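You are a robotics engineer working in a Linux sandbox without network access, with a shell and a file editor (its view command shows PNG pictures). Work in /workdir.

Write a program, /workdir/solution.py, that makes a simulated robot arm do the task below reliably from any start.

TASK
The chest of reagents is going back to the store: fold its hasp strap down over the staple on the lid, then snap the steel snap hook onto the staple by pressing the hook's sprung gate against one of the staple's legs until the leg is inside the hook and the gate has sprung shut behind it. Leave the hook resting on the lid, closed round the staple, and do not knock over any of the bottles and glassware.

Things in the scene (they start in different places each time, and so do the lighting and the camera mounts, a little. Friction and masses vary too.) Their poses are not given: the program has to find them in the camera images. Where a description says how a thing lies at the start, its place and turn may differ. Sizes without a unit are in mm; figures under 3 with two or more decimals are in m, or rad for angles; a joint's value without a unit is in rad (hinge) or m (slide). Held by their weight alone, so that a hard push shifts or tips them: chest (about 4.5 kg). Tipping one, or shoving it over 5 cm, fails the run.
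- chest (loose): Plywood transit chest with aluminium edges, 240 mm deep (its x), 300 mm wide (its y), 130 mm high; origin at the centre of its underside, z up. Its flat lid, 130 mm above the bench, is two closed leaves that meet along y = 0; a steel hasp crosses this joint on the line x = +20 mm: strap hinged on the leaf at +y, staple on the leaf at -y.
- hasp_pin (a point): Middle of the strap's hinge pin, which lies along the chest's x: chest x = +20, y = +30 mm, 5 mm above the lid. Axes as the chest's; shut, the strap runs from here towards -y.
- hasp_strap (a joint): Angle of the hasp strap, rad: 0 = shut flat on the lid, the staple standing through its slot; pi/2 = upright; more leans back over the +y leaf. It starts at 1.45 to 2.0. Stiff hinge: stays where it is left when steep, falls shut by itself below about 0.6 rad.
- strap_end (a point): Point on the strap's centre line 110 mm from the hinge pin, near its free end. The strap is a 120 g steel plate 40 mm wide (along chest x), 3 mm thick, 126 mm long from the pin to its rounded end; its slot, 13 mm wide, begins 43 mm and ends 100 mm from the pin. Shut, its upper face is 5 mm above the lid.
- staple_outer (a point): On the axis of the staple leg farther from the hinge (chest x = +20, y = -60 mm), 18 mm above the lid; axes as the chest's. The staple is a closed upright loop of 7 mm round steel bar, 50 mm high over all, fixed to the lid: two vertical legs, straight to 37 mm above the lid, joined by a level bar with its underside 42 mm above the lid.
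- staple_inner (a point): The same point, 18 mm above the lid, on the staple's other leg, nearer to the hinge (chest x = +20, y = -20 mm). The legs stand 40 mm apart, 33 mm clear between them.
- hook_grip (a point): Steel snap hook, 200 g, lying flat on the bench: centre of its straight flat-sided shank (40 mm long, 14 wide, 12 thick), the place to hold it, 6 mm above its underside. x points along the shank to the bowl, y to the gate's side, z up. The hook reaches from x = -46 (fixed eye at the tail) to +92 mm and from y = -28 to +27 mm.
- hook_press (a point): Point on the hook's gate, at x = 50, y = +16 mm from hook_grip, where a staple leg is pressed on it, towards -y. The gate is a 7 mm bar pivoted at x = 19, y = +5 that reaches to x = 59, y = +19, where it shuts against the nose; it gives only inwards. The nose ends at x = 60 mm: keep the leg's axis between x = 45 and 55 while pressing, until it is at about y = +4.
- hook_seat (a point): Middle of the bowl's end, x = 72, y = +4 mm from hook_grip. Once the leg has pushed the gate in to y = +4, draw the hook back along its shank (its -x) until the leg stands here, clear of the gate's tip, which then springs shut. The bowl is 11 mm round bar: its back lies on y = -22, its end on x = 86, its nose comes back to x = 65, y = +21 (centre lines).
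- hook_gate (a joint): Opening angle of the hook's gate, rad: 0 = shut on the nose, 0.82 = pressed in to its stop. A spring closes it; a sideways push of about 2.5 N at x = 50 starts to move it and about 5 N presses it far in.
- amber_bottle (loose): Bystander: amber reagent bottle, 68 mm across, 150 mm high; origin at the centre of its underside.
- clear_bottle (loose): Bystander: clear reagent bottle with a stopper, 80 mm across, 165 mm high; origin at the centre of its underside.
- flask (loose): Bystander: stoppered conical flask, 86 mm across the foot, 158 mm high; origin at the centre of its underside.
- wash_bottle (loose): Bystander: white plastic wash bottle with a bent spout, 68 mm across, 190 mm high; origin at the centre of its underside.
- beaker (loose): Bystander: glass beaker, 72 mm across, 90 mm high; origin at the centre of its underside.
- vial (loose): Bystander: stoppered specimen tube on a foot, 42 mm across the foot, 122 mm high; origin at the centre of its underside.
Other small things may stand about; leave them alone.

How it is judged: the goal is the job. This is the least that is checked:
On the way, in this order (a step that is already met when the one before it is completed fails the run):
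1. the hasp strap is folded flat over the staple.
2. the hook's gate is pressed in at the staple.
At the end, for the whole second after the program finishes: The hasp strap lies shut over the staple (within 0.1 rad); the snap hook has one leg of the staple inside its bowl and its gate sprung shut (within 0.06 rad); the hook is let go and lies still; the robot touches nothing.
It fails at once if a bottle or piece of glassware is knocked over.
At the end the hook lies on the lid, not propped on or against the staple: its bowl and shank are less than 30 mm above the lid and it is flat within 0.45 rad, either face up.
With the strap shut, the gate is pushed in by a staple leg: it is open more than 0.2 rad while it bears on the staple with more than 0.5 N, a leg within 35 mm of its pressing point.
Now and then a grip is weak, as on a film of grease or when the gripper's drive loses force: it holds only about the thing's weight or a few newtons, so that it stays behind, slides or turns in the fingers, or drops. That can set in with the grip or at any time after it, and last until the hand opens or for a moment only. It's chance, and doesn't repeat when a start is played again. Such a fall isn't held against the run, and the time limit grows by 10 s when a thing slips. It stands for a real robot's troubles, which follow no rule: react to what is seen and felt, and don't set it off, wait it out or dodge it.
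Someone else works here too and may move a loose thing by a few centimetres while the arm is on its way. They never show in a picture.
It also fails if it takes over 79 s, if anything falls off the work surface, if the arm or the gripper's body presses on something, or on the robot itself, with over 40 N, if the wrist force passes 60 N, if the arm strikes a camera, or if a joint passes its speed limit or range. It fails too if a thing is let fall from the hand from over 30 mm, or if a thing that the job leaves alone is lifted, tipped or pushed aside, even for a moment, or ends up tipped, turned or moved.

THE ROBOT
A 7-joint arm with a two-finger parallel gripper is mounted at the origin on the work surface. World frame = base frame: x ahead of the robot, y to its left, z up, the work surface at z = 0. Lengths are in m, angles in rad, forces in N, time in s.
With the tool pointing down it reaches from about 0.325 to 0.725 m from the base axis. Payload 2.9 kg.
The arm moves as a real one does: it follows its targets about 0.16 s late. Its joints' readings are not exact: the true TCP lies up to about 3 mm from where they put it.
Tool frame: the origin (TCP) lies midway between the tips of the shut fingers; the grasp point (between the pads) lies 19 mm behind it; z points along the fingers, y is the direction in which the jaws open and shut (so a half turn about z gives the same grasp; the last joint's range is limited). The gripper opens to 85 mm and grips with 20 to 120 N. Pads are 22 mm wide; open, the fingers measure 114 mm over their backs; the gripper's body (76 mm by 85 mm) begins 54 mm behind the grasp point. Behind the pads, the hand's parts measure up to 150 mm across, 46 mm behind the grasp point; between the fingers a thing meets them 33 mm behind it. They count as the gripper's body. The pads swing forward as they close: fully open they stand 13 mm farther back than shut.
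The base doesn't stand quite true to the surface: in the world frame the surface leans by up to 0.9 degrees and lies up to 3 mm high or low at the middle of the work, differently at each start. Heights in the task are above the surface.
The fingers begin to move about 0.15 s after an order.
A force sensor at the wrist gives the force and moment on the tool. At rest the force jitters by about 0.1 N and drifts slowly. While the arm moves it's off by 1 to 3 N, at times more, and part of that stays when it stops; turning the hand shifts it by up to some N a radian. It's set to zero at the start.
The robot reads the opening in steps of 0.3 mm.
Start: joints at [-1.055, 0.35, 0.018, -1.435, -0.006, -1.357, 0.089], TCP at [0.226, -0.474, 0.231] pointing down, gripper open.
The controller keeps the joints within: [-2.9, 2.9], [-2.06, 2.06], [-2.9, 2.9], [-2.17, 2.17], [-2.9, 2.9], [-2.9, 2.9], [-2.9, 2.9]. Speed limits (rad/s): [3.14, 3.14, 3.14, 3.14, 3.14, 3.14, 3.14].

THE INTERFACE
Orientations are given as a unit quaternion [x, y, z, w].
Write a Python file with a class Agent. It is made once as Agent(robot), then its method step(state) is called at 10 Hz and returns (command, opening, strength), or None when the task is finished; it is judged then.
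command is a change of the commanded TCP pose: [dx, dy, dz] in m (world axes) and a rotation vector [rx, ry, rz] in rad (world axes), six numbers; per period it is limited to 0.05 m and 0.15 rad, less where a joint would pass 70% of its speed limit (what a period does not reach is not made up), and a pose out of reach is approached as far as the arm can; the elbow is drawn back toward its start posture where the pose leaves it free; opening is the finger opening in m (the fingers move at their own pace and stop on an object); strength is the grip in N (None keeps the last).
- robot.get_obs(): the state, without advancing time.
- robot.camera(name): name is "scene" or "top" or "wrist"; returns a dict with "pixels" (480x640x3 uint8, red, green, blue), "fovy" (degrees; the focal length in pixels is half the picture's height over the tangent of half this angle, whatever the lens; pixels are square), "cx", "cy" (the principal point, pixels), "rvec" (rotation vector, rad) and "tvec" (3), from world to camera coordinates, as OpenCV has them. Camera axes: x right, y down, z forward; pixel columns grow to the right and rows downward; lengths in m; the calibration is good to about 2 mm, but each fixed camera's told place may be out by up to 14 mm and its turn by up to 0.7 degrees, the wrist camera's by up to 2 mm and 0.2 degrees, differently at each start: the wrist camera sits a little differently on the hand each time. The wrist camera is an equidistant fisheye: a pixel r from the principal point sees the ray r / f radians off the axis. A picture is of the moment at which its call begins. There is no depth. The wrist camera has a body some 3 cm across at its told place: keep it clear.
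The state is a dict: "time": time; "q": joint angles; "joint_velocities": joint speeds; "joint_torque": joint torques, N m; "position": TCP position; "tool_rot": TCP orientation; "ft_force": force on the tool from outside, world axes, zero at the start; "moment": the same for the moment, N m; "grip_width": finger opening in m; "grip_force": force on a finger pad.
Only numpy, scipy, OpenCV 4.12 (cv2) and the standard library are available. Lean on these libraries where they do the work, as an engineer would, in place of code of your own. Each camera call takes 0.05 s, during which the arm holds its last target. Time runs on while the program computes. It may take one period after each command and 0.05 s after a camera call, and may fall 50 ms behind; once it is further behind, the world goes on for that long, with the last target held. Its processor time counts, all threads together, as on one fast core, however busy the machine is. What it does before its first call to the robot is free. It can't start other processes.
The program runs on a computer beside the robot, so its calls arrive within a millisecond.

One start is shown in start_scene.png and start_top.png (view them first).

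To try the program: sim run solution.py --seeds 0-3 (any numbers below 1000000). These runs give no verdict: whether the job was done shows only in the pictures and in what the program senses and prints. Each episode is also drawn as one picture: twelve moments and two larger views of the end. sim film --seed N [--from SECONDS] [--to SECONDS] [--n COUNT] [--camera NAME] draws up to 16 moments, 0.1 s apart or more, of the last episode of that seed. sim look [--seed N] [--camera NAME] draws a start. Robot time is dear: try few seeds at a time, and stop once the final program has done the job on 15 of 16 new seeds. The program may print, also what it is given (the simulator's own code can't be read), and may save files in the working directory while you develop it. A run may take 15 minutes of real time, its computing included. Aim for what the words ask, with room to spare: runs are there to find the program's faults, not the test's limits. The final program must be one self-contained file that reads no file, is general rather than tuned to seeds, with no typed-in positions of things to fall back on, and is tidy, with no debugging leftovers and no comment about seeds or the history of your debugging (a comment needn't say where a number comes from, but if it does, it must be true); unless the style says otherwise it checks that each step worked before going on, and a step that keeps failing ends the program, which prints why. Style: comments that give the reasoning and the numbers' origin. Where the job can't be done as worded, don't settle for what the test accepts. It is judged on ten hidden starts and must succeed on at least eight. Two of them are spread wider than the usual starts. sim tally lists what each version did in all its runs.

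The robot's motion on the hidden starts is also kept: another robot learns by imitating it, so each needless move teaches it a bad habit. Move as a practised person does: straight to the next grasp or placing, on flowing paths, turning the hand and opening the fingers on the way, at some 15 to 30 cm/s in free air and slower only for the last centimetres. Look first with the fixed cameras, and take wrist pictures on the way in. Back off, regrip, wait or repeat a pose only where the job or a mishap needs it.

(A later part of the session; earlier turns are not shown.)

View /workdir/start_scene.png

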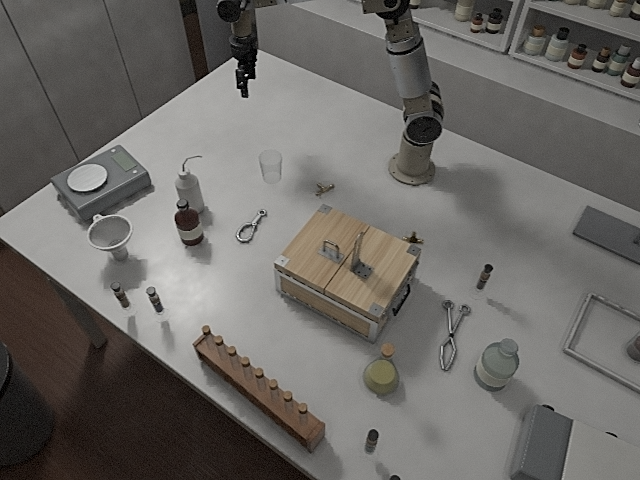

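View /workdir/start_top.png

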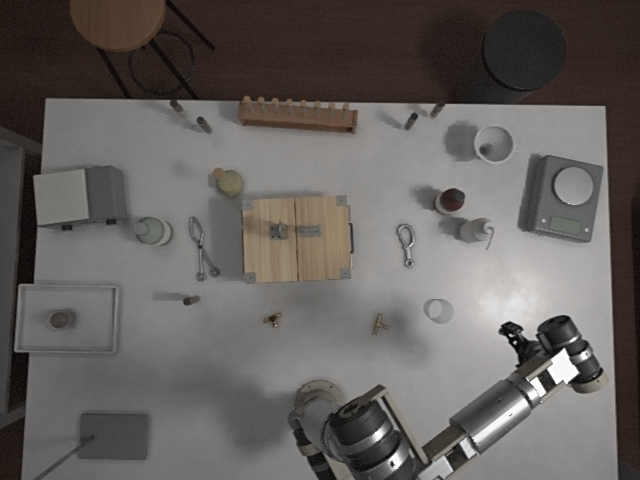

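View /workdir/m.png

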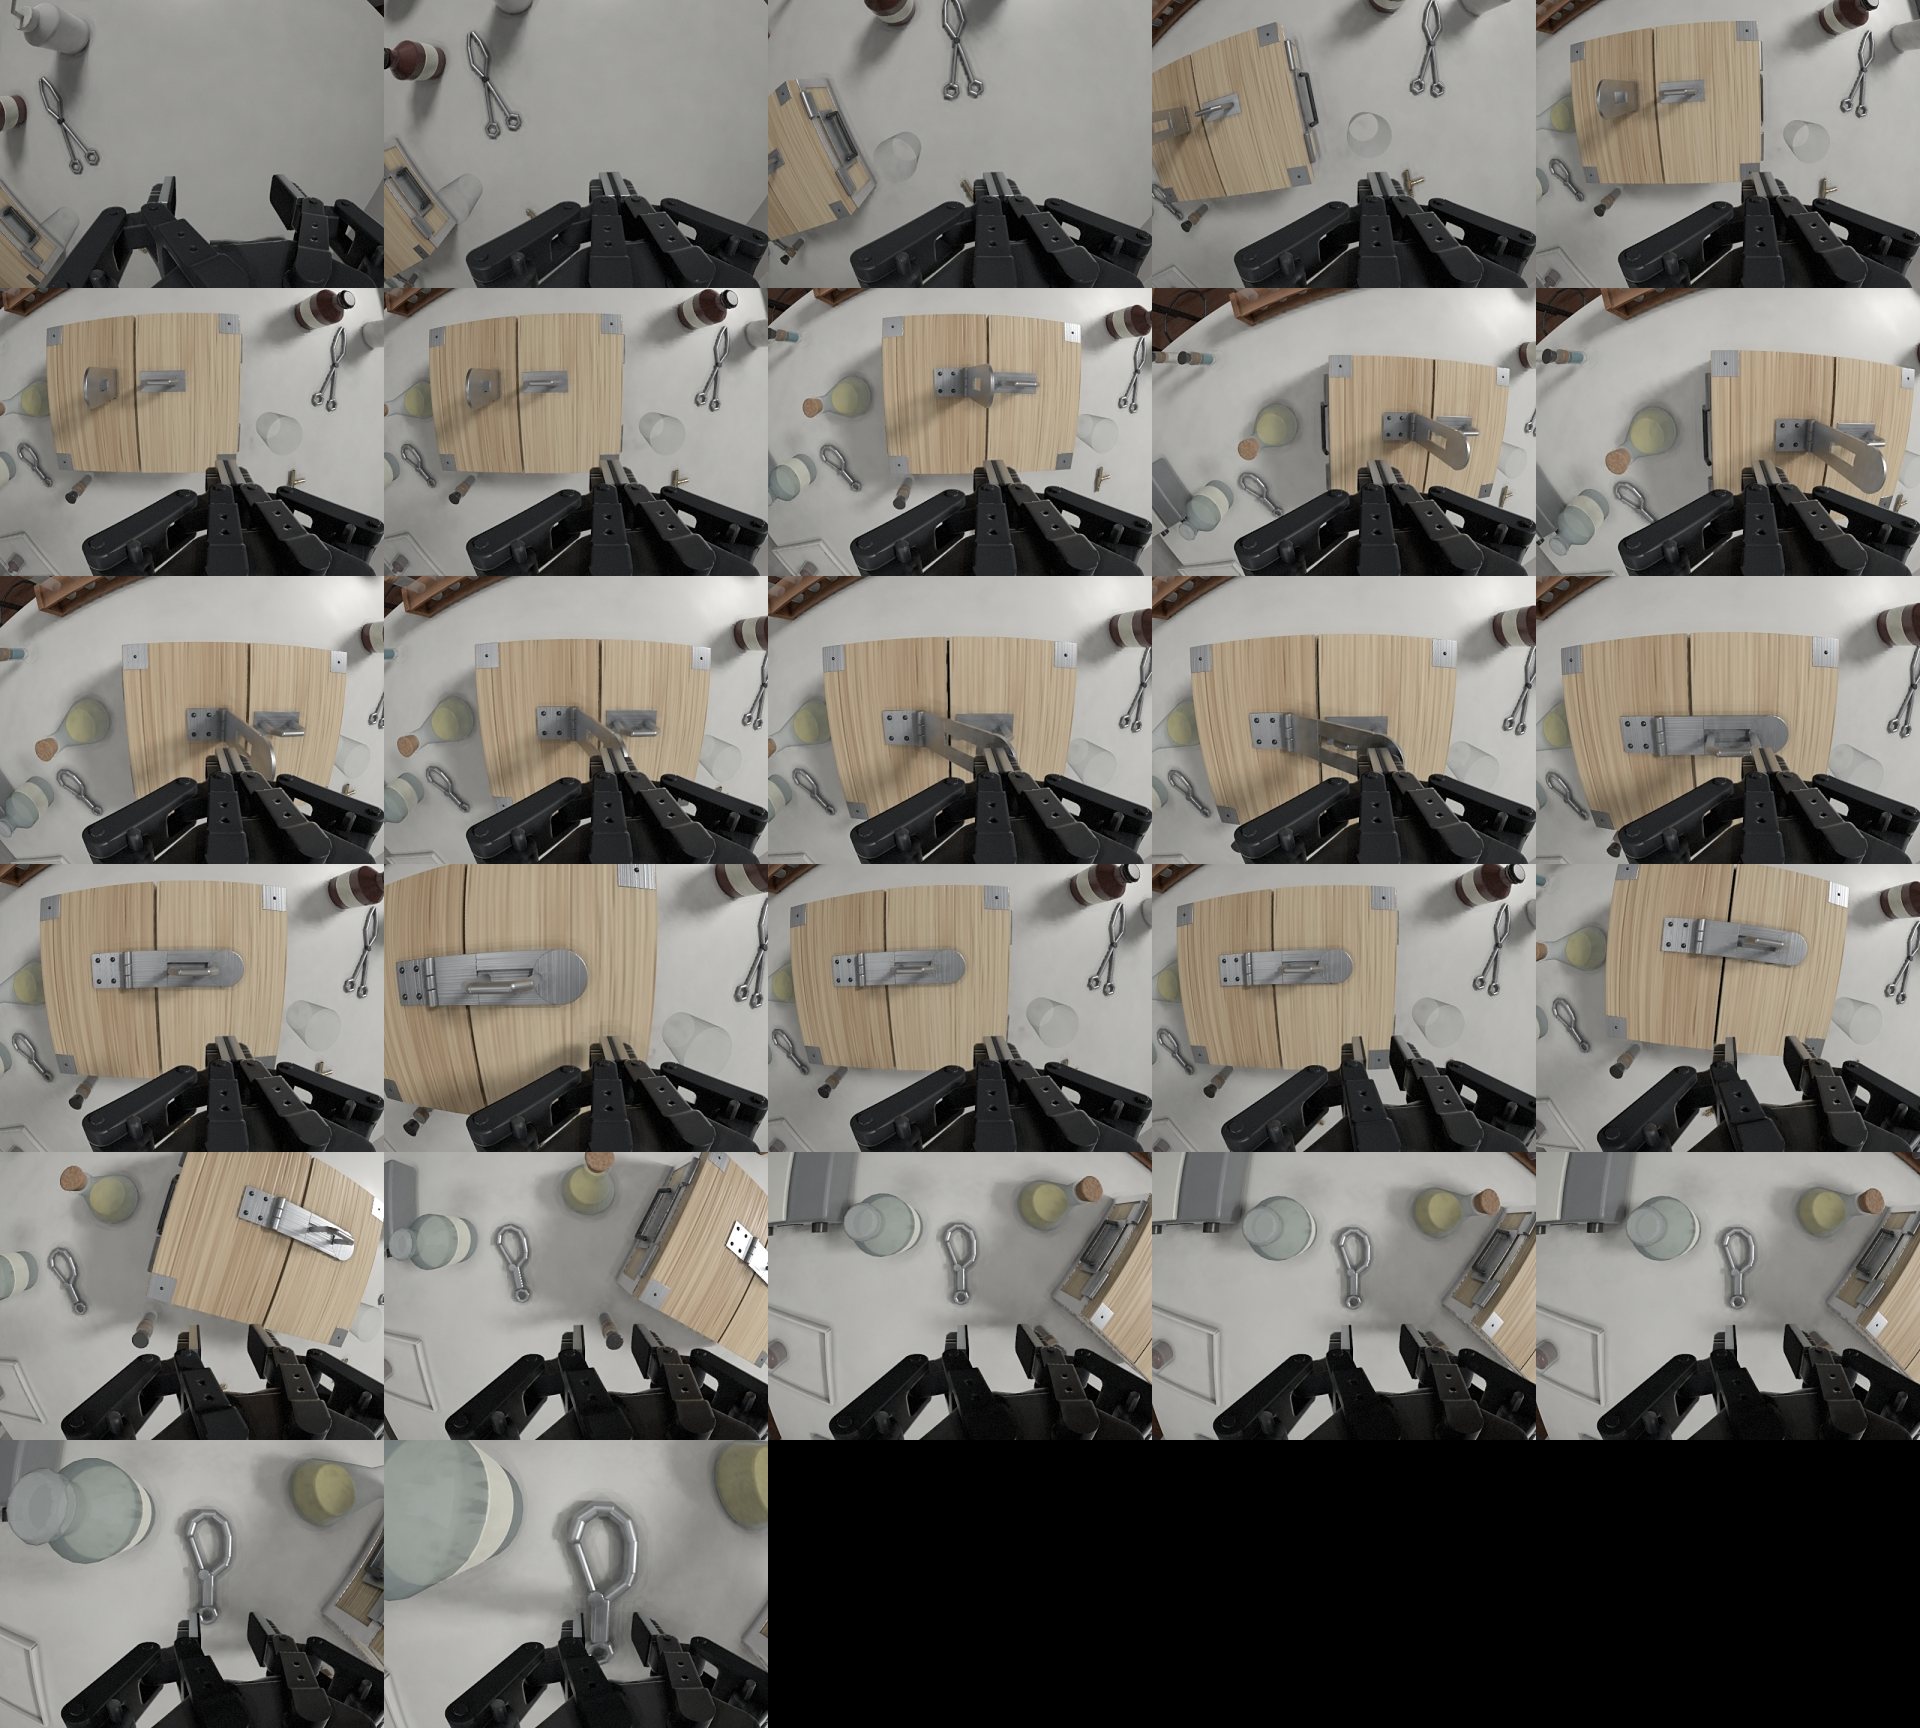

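```bash
cd /workdir; cat > rect.py <<'E'
import pickle,cv2,numpy as np
from scipy.spatial.transform import Rotation as R
L,P=pickle.load(open('d/ex.pkl','rb'));P=P[2:]
def proj(c,X):
    Y=X@cv2.Rodrigues(np.array(c['rvec']))[0].T+c['tvec'];f=240/np.tan(np.radians(c['fovy']/2))
    r=np.hypot(Y[...,0],Y[...,1]);k=f*np.arctan2(r,Y[...,2])/r
    return (Y[...,:2]*k[...,None]+[c['cx'],c['cy']]).astype('f4')
def rect(c,o,yaw,xr,yr,s,g=10):
    x=np.arange(xr[1],xr[0],-1/s);y=np.arange(yr[1],yr[0],-1/s);X,Y=np.meshgrid(x,y,indexing='ij')
    W=np.stack([X,Y,0*X],-1)/1e3@R.from_euler('z',yaw).as_matrix().T+o
    I=cv2.remap(c['pixels'][:,:,::-1],proj(c,W),None,cv2.INTER_CUBIC)
    for a in range(xr[0],xr[1],g):
        cv2.putText(I,str(a),(0,int((xr[1]-a)*s)+4),0,.35,(0,0,255))
        for b in range(yr[0],yr[1],g): cv2.circle(I,(int((yr[1]-b)*s),int((xr[1]-a)*s)),1,(0,0,255) if a and b else (255,0,0),-1)
    return I
a=rect(P[26][1],[.5175,.4005,.006],.245,(-60,110),(-40,40),6)
b=rect(P[25][1],[.5175,.4005,.006],.245,(-60,110),(-40,40),6)
c=rect(P[15][1],[.575,.049,.13],-.388,(-170,170),(-170,170),3)
cv2.imwrite('m.png',np.hstack([a,b,c]))
cv2.imwrite('m2.png',np.hstack([cv2.resize(P[i][1]['pixels'][:,:,::-1],None,fx=1.5,fy=1.5,interpolation=cv2.INTER_CUBIC) for i in (16,26)]))
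E
python3 rect.py
```

View /workdir/m.png

View /workdir/m2.png

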